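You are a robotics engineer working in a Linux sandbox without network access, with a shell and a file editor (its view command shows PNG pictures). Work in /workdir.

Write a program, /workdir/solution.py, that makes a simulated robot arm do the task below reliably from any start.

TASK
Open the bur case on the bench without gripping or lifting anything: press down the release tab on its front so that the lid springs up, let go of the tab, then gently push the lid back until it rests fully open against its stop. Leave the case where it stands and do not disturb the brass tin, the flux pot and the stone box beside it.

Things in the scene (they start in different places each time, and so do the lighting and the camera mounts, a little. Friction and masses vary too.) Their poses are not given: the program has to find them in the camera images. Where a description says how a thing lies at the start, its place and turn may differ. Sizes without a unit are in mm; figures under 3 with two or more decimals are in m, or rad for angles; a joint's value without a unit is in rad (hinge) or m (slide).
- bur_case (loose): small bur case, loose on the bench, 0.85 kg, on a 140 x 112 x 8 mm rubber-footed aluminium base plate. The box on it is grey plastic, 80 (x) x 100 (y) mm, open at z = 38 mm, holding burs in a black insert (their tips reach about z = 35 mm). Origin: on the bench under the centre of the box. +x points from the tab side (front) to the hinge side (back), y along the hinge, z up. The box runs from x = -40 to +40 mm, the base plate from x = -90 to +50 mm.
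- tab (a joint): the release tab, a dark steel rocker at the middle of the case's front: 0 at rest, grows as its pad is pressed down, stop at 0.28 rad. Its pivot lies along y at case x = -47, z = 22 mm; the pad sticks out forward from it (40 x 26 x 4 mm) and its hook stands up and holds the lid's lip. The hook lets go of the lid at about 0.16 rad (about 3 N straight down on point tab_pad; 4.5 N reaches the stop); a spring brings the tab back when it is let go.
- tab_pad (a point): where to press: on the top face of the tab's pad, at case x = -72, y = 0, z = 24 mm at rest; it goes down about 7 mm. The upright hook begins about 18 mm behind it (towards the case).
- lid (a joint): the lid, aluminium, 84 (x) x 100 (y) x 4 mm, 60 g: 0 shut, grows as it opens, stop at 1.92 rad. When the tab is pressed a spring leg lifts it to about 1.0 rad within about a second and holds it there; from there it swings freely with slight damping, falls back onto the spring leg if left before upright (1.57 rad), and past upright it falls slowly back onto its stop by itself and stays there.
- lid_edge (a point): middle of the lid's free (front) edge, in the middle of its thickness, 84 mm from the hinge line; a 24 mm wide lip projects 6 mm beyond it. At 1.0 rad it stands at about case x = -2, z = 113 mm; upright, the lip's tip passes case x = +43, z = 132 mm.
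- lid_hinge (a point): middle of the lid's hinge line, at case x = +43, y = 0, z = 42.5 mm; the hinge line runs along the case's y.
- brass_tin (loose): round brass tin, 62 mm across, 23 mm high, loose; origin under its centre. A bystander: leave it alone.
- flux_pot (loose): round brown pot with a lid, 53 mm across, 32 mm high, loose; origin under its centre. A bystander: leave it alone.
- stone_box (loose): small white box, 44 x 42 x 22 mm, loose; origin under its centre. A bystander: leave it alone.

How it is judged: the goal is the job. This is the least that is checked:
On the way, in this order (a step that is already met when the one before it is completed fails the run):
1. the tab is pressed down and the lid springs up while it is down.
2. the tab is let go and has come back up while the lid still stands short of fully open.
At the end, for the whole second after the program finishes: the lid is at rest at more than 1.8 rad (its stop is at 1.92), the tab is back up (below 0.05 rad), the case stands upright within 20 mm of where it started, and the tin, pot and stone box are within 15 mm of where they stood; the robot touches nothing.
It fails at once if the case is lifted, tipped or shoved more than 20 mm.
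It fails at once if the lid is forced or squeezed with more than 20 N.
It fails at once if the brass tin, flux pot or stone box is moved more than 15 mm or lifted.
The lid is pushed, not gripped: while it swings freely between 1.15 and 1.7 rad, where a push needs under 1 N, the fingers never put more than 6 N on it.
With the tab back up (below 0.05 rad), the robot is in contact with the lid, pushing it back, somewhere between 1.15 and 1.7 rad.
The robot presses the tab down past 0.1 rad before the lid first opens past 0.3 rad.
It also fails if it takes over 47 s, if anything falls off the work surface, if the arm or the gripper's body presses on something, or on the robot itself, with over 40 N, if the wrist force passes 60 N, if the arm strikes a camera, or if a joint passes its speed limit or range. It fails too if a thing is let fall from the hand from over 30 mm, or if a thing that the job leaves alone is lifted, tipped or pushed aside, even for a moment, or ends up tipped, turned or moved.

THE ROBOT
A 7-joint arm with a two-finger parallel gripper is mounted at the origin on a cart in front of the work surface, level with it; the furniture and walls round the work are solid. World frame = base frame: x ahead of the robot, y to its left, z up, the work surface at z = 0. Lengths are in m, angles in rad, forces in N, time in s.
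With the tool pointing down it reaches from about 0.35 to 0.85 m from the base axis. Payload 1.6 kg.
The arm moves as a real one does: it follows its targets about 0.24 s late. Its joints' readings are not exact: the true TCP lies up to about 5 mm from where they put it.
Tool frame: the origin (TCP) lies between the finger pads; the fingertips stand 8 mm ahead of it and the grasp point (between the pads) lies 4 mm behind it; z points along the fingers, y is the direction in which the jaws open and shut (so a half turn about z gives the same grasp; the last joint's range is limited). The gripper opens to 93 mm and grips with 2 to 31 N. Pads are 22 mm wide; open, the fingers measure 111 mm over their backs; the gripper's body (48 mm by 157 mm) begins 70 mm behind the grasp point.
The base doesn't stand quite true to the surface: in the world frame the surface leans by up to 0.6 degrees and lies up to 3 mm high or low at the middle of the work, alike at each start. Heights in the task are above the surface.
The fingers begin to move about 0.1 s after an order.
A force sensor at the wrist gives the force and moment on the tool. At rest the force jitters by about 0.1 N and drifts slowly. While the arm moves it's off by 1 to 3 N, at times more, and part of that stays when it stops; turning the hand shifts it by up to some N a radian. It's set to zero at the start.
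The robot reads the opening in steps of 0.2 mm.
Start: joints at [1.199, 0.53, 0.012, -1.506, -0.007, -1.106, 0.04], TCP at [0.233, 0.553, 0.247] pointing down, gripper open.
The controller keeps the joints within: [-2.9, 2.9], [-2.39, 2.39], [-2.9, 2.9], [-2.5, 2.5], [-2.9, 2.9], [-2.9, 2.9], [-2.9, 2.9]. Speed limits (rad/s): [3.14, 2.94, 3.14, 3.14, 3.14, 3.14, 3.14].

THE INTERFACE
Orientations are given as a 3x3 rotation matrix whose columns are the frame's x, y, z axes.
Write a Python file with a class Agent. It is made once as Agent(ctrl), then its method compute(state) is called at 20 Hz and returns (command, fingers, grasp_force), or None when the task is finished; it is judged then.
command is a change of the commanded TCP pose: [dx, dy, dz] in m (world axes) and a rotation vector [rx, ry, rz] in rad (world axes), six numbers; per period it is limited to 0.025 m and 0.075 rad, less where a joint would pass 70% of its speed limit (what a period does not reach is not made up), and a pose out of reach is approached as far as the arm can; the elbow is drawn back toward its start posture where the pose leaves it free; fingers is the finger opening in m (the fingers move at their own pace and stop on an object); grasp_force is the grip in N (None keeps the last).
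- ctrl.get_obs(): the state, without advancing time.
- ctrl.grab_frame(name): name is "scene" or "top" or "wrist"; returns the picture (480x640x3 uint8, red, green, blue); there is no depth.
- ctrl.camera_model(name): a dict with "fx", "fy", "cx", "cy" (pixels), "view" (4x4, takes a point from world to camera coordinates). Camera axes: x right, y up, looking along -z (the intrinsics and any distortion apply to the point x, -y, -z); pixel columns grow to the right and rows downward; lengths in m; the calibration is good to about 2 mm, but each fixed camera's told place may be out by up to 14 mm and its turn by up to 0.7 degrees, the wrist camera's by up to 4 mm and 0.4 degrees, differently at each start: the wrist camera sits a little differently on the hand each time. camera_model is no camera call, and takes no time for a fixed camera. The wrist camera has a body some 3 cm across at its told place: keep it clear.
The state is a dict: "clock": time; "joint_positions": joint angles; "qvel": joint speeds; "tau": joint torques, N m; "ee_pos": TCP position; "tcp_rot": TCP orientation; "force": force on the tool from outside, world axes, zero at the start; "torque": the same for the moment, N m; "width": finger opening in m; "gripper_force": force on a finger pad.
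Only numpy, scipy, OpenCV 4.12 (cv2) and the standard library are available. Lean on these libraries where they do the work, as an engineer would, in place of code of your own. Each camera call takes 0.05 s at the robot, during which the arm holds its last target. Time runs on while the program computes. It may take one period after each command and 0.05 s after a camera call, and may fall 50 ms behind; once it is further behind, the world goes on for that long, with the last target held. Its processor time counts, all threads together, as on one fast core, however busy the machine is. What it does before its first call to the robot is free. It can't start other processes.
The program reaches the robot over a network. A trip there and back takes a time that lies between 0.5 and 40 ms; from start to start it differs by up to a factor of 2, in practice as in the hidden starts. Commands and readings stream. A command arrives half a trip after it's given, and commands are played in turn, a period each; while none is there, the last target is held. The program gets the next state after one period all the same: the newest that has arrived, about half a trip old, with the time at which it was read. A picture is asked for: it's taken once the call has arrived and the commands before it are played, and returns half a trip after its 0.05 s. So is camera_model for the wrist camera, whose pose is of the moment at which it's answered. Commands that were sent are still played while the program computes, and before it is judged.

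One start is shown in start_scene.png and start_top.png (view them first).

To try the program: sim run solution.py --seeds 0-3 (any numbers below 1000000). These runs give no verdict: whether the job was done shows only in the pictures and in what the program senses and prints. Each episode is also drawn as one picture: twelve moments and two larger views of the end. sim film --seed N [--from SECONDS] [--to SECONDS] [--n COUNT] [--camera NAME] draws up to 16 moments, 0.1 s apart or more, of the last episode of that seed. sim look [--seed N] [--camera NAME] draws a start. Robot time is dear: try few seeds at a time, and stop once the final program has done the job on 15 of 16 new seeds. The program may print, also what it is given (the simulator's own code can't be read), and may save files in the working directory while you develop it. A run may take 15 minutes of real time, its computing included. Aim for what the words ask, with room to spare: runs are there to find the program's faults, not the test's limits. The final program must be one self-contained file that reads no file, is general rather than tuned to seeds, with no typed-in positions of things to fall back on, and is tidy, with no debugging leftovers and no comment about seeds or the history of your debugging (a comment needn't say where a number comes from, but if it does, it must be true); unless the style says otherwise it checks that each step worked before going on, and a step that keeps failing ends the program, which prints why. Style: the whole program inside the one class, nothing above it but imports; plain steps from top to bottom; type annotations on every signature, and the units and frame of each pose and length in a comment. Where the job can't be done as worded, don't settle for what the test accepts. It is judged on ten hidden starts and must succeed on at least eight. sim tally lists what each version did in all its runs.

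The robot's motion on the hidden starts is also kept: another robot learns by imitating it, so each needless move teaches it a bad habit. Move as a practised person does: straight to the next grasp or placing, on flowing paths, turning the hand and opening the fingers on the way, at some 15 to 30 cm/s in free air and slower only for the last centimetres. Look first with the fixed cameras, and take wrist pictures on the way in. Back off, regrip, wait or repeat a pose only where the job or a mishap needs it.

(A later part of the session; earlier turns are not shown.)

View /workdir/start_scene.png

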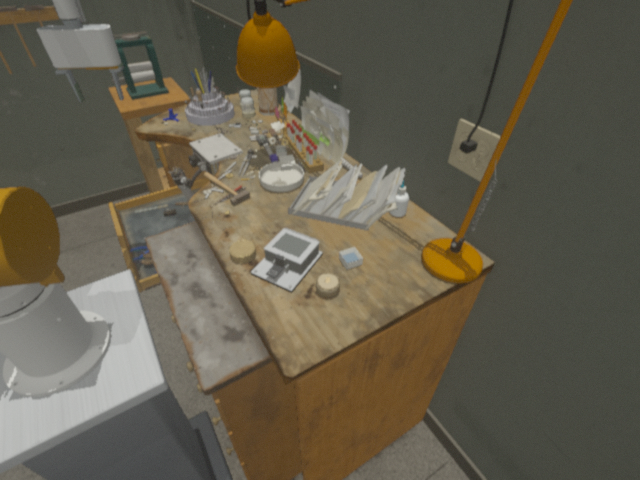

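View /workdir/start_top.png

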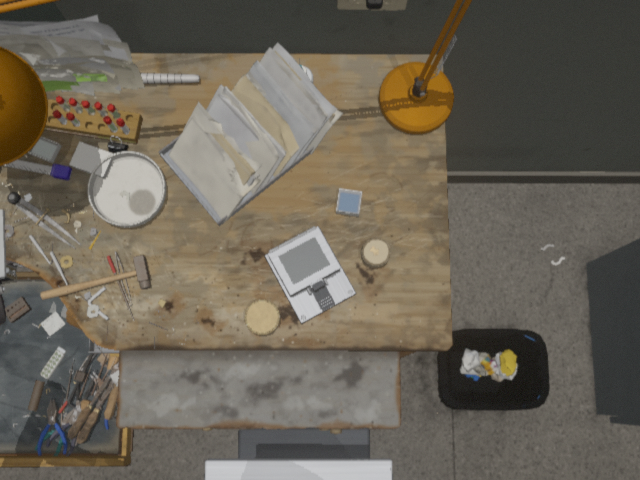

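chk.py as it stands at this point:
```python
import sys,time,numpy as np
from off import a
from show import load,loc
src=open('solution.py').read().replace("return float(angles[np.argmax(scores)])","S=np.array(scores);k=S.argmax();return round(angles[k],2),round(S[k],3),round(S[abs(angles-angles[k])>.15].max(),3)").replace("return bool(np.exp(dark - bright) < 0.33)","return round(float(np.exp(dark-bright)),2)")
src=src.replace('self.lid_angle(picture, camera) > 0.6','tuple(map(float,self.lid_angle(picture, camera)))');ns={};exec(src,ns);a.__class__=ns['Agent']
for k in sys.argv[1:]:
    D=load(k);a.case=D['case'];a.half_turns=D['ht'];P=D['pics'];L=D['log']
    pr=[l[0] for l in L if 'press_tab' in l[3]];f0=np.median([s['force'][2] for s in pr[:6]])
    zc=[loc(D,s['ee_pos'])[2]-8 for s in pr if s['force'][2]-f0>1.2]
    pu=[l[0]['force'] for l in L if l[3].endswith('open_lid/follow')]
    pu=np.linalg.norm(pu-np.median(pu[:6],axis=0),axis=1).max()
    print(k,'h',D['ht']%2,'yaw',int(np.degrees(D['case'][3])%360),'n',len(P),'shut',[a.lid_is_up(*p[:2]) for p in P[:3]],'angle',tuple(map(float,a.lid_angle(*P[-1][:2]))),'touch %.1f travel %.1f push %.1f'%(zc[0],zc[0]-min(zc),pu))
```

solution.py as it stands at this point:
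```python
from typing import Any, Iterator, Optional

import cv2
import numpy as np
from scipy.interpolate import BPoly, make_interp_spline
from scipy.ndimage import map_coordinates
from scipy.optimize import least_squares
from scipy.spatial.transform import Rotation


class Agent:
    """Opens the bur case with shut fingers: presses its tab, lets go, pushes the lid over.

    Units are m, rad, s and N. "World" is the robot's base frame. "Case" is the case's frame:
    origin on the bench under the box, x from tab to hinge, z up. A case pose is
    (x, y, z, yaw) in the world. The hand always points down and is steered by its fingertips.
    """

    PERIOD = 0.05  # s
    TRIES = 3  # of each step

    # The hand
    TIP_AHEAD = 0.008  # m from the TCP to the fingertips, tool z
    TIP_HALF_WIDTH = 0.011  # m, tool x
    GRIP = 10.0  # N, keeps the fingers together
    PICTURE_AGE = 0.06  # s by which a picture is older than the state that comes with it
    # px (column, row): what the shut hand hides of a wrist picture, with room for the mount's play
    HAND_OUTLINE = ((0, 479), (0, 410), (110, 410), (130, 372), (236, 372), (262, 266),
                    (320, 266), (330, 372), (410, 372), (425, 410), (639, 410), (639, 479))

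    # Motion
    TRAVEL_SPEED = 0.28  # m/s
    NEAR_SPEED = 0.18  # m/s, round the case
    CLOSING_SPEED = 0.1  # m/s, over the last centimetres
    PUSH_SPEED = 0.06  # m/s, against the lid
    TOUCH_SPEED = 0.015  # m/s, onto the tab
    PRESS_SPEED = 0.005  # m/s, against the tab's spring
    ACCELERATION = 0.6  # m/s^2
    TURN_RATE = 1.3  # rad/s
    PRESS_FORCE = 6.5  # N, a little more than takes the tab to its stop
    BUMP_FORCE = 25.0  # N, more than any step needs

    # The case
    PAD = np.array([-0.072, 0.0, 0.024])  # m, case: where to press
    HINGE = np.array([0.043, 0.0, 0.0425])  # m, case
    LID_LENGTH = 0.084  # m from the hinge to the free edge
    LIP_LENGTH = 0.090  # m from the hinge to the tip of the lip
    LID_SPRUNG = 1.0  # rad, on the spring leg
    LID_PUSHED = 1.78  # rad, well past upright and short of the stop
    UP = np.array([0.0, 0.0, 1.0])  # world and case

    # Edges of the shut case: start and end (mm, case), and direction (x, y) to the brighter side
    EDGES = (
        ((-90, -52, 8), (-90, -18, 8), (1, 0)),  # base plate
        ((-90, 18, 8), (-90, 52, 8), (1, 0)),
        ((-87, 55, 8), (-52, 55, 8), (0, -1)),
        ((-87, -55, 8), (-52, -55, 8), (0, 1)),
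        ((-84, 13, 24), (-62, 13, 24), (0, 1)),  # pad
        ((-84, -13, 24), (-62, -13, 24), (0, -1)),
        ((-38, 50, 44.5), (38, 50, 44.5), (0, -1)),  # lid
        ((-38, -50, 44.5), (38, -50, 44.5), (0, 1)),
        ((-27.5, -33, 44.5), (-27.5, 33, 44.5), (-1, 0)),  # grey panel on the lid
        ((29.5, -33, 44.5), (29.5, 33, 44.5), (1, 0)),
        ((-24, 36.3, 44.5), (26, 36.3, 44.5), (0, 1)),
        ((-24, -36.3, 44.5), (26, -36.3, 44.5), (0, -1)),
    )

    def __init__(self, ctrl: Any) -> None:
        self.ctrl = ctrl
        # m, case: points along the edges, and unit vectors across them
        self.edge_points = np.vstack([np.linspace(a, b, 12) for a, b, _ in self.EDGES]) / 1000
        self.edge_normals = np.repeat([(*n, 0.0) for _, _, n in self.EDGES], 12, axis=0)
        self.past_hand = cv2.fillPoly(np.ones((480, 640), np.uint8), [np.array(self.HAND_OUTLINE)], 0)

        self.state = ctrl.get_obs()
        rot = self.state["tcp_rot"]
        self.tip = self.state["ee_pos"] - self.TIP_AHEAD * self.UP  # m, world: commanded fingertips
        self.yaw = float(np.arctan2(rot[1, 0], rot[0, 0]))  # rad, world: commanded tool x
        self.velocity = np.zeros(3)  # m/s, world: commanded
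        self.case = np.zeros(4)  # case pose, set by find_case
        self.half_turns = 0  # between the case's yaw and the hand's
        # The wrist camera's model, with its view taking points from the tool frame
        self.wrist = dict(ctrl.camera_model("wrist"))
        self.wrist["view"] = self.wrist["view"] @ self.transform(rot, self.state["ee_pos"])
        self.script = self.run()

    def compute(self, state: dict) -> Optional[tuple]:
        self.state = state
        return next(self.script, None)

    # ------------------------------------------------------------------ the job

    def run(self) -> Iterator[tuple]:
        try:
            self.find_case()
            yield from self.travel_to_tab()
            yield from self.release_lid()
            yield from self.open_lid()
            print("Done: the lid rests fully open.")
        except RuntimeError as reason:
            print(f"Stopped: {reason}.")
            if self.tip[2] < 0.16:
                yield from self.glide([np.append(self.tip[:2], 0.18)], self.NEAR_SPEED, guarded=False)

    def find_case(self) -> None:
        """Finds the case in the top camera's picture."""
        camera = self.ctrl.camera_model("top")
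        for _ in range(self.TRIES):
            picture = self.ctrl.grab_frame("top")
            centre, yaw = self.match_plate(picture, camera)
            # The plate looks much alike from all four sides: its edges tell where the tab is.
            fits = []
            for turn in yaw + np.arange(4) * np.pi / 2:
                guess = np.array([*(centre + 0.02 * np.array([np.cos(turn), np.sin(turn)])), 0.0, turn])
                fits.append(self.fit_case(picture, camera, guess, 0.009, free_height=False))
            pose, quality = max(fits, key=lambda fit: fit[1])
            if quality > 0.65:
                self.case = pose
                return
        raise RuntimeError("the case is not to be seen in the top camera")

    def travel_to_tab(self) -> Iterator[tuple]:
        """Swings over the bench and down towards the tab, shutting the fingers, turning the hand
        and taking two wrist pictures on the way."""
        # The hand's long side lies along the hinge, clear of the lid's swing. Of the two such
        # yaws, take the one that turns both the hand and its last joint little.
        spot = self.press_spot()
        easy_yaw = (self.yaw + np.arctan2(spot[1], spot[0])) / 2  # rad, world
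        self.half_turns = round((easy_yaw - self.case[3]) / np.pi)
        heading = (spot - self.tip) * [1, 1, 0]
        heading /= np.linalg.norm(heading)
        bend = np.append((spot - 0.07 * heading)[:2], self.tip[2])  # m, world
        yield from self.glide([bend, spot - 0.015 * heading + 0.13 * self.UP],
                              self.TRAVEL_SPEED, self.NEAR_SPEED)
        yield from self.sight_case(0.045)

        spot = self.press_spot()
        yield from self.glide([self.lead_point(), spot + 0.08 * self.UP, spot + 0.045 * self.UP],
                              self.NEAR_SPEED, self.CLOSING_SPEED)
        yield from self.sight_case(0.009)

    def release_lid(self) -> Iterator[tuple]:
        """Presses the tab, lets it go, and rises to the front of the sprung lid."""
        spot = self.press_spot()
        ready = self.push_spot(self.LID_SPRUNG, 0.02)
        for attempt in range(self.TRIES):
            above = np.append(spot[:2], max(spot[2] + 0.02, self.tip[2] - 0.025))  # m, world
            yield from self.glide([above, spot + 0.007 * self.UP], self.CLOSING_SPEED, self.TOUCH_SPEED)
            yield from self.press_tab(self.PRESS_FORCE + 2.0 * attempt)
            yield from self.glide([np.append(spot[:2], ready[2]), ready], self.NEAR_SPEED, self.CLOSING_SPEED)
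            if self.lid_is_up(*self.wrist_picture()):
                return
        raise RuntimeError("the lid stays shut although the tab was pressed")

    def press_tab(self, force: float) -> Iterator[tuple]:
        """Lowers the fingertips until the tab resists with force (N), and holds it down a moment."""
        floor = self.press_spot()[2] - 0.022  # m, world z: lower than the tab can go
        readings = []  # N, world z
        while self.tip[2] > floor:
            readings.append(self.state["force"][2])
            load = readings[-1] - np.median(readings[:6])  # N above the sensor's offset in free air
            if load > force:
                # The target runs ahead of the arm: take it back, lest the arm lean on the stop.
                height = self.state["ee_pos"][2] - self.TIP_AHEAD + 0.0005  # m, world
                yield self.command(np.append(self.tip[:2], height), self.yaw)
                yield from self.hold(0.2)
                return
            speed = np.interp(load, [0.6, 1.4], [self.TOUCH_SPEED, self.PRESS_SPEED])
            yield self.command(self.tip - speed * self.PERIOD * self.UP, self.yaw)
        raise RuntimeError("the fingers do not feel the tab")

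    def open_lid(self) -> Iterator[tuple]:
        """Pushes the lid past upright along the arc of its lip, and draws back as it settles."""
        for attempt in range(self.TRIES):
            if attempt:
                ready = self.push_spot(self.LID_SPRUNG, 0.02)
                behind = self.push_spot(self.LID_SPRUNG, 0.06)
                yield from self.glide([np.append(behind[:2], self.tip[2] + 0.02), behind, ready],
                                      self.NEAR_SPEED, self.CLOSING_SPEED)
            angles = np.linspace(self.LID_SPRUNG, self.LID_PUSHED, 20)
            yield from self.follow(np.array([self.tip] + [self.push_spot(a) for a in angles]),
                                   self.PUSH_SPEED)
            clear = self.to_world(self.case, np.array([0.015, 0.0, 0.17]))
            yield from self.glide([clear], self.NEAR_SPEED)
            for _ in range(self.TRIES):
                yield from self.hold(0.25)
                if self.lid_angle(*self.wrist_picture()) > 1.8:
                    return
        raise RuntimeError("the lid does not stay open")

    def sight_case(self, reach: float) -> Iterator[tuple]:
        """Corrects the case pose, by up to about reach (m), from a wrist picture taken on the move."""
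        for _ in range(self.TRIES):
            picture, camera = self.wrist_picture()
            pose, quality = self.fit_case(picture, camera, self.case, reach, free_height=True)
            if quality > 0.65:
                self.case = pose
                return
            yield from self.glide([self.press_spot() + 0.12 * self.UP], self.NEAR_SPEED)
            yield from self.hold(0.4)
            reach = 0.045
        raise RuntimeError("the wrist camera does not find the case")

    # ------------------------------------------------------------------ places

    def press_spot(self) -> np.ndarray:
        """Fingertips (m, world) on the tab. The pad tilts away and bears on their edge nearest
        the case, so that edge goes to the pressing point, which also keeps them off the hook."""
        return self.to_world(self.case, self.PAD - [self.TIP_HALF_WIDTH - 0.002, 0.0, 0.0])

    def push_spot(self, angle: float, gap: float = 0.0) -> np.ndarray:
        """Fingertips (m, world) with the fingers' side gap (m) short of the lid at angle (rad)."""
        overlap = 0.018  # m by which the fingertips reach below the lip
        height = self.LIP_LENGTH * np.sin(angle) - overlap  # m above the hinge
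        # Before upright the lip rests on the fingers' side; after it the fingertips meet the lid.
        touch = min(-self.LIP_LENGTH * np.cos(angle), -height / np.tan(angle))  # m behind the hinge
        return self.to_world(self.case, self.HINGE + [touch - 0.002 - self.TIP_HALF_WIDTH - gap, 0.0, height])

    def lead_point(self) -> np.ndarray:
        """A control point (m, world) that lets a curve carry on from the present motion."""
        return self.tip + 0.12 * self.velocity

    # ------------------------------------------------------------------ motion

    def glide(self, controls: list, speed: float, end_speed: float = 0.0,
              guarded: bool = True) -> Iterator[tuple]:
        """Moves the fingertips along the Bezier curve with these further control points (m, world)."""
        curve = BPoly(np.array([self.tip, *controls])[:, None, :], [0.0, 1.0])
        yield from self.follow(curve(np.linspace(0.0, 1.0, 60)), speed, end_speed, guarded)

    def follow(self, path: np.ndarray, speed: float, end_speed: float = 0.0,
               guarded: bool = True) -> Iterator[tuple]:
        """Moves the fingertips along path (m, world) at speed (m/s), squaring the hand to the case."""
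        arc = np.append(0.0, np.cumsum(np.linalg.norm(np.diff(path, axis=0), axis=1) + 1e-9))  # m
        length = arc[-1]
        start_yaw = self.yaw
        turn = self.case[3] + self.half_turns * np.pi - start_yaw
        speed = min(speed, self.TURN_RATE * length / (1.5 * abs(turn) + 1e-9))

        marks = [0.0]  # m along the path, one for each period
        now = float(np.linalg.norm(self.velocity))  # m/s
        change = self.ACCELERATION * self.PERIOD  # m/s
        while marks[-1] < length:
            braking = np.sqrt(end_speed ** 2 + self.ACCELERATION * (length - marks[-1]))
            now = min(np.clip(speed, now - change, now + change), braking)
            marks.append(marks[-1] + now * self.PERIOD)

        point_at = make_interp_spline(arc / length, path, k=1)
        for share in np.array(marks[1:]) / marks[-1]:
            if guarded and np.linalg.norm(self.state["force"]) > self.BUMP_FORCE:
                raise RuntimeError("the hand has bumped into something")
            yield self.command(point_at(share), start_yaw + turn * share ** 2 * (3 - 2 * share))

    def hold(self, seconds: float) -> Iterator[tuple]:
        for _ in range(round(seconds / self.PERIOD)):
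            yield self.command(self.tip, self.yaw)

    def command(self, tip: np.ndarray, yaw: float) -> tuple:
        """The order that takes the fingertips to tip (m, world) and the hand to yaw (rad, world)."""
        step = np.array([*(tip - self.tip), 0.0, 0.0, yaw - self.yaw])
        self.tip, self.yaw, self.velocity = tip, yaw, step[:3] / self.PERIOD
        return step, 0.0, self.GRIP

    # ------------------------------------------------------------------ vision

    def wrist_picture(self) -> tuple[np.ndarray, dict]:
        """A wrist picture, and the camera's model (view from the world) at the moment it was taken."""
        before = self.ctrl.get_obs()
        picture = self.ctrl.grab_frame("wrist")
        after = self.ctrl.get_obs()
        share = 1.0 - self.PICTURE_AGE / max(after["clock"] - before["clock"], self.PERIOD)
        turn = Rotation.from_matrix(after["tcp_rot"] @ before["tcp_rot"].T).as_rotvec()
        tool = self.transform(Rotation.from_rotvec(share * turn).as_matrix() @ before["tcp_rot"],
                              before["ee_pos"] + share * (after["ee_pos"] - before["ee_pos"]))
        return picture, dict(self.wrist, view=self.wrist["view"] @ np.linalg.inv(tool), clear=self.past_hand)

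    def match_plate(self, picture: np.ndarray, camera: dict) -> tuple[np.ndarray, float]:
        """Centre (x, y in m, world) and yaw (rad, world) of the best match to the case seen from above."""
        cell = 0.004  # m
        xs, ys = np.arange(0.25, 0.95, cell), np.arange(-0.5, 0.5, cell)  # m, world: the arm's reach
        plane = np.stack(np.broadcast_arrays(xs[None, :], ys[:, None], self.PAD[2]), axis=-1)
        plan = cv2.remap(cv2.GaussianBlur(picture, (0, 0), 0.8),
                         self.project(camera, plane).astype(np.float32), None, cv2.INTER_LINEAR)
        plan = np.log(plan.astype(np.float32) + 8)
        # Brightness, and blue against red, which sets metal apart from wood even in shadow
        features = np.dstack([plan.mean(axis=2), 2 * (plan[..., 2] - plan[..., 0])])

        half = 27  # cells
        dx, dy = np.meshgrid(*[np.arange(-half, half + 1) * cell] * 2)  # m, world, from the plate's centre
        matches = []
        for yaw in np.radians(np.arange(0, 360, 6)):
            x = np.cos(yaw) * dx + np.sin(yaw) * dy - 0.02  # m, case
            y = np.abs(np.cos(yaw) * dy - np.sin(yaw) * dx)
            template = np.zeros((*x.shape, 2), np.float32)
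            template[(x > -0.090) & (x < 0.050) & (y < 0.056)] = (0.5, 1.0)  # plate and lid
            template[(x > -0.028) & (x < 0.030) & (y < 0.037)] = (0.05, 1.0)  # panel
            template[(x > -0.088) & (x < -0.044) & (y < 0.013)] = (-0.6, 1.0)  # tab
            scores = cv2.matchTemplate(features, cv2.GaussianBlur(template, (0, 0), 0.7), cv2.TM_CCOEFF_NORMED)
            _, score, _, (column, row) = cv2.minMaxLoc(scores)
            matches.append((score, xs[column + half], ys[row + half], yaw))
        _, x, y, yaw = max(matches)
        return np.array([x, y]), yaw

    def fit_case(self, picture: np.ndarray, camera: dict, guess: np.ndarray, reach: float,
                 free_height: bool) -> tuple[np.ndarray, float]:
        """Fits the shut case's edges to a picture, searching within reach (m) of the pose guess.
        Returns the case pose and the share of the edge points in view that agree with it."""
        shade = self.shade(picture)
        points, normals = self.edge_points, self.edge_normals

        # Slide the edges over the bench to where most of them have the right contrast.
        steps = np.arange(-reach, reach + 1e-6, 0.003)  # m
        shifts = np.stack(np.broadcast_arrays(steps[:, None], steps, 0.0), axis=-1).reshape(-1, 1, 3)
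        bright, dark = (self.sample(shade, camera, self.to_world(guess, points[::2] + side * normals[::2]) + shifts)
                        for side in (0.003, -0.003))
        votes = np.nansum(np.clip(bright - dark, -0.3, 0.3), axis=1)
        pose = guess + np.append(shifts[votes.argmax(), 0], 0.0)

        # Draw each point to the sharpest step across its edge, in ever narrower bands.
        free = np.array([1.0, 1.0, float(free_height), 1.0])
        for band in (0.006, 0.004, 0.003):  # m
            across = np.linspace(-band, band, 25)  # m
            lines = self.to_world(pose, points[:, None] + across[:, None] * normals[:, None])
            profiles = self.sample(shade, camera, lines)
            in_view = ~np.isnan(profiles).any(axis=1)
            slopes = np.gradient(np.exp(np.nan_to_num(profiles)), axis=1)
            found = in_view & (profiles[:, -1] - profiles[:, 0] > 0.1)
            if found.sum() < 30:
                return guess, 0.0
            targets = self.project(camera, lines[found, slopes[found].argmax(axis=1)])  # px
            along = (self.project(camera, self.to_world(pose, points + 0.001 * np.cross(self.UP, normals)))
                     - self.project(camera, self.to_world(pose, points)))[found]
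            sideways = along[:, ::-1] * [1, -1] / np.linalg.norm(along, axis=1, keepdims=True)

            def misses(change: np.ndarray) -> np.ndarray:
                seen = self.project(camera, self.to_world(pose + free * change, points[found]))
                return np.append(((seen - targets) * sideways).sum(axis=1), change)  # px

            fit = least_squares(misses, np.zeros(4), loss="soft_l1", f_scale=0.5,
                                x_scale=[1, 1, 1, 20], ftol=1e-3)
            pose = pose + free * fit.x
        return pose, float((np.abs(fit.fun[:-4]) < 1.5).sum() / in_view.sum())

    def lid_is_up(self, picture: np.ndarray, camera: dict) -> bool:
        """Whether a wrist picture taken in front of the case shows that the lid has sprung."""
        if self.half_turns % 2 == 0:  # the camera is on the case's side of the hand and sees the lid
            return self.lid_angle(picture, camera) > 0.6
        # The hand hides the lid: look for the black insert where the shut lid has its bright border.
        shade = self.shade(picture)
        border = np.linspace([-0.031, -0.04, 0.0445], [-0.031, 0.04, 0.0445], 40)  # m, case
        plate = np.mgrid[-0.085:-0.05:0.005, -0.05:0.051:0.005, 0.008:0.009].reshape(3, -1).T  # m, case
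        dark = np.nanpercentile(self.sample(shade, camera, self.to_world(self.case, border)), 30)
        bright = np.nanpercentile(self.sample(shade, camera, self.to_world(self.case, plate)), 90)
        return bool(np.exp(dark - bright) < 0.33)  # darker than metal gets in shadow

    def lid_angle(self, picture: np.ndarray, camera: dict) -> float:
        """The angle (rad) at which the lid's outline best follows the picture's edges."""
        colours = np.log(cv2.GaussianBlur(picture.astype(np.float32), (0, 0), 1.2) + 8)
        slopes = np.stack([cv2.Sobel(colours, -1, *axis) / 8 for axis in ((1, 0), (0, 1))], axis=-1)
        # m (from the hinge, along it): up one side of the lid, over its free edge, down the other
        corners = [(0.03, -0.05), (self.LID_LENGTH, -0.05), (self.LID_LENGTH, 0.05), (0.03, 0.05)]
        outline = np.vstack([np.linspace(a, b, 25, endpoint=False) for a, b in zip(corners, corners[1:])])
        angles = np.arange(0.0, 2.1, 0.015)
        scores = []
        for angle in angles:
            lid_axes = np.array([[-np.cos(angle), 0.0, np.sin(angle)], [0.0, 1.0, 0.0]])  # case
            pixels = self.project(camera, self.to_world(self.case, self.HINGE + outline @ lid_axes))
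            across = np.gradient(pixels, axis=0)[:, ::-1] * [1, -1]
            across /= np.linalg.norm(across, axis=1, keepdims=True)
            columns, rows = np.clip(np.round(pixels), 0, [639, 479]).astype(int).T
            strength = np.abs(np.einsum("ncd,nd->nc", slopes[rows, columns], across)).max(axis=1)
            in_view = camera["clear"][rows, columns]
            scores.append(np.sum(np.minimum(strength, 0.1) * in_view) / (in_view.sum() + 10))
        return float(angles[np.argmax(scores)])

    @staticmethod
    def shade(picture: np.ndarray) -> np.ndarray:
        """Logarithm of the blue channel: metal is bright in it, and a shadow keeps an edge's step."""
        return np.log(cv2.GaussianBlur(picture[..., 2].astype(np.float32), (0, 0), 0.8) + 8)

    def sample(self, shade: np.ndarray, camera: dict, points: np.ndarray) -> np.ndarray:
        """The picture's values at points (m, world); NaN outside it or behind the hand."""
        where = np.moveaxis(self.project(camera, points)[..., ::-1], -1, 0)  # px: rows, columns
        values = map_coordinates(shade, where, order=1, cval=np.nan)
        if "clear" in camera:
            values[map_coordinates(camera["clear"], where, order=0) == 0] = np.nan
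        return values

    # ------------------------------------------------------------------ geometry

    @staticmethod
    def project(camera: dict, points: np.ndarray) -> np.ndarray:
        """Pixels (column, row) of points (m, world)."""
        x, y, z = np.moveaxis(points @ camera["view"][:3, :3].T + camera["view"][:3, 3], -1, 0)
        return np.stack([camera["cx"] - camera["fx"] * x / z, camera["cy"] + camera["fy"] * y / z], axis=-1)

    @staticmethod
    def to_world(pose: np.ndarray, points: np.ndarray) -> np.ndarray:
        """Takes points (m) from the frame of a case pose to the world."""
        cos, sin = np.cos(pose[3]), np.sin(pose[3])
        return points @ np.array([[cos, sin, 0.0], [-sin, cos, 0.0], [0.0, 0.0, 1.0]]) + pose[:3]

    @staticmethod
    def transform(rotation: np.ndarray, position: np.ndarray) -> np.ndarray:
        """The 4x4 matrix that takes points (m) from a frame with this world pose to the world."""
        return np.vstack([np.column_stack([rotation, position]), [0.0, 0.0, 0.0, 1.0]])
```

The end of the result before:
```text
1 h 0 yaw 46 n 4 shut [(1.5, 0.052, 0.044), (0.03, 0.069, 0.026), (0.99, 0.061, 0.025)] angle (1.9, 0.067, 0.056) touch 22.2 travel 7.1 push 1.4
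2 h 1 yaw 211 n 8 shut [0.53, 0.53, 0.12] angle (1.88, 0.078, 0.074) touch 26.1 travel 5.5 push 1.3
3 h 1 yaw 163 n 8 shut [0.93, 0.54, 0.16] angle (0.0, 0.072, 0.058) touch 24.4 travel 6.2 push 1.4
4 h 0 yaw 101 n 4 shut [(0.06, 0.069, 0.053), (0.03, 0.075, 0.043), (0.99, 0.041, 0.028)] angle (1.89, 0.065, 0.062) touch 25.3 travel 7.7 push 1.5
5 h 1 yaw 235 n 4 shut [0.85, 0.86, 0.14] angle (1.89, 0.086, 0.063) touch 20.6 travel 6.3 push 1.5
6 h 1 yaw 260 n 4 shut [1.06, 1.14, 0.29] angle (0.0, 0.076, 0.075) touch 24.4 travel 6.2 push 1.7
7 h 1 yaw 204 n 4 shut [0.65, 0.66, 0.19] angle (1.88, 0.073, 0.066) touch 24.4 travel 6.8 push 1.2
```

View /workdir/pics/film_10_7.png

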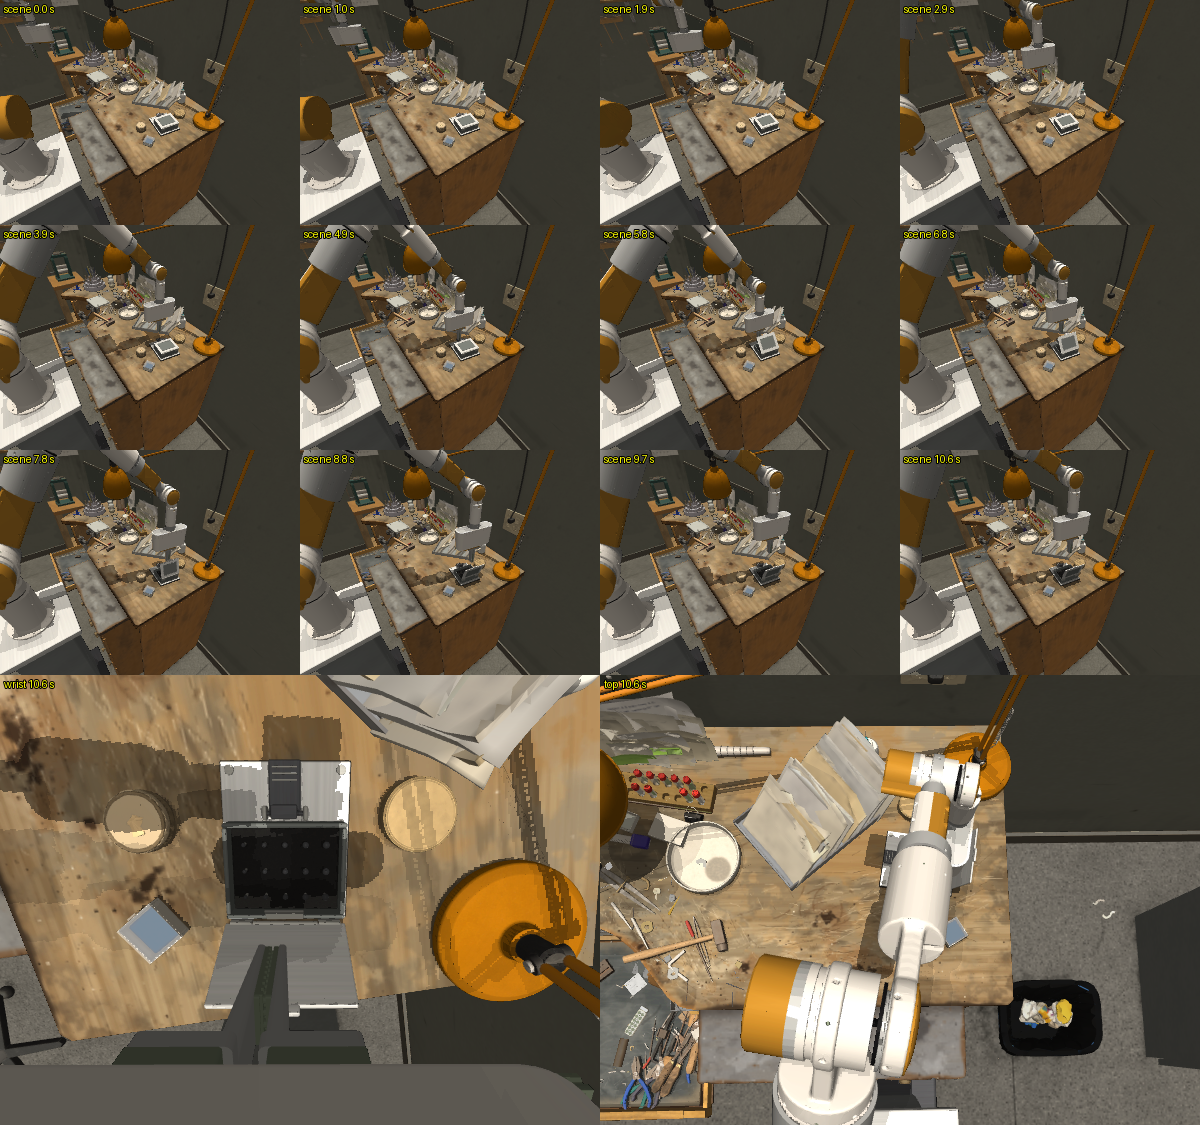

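```bash
cd /workdir; python3 - <<'E'
s=open('solution.py').read()
a=s.index('    def lid_is_up'); b=s.index('    def lid_angle')
s=s[:a]+'''    def lid_is_up(self, picture: np.ndarray, camera: dict) -> bool:
        """Whether the black insert shows where the last sighting had the front of the shut lid."""
        front = np.mgrid[-0.038:-0.018:0.002, -0.042:0.043:0.003, 0.0445:0.045].reshape(3, -1).T  # m, case
        now, before = (self.sample(self.shade(image), model, self.to_world(self.case, front))
                       for image, model in ((picture, camera), self.sighting))
        return bool(np.exp(np.nanpercentile(now - before, 25)) < 0.5)

'''+s[b:]
s=s.replace("np.arange(0.0, 2.1, 0.015)","np.arange(0.7, 2.1, 0.01)").replace("at which the lid's outline","at which the raised lid's outline")
s=s.replace('''            if quality > 0.65:
                self.case = pose
                return
            yield''','''            if quality > 0.65:
                self.case, self.sighting = pose, (picture, camera)
                return
            yield''')
s=s.replace('''        self.half_turns = 0''','''        self.sighting = ()  # the last wrist picture of the shut case, and its camera model
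        self.half_turns = 0''')
open('solution.py','w').write(s)
s=open('chk.py').read()
s=s.replace("ns={};","src=src.replace('bool(np.exp(np.nanpercentile(now - before, 25)) < 0.5)','round(float(np.exp(np.nanpercentile(now - before, 25))),2)');ns={};").replace("    pr=","    a.sighting=P[1][:2]\n    pr=")
open('chk.py','w').write(s)
E
python3 chk.py 1 2 3 4 5 6 7
```

```text
1 h 0 yaw 46 n 4 shut [0.95, 1.0, 0.35] angle (1.93, 0.064, 0.038) touch 22.2 travel 7.1 push 1.4
2 h 1 yaw 211 n 8 shut [0.94, 1.0, 0.24] angle (1.87, 0.079, 0.044) touch 26.1 travel 5.5 push 1.3
3 h 1 yaw 163 n 8 shut [1.69, 1.0, 0.32] angle (1.88, 0.058, 0.034) touch 24.4 travel 6.2 push 1.4
4 h 0 yaw 101 n 4 shut [0.99, 1.0, 0.32] angle (1.89, 0.065, 0.034) touch 25.3 travel 7.7 push 1.5
5 h 1 yaw 235 n 4 shut [0.91, 1.0, 0.18] angle (1.89, 0.086, 0.046) touch 20.6 travel 6.3 push 1.5
6 h 1 yaw 260 n 4 shut [0.98, 1.0, 0.18] angle (1.88, 0.075, 0.027) touch 24.4 travel 6.2 push 1.7
7 h 1 yaw 204 n 4 shut [1.25, 1.0, 0.32] angle (1.88, 0.074, 0.032) touch 24.4 travel 6.8 push 1.2
```

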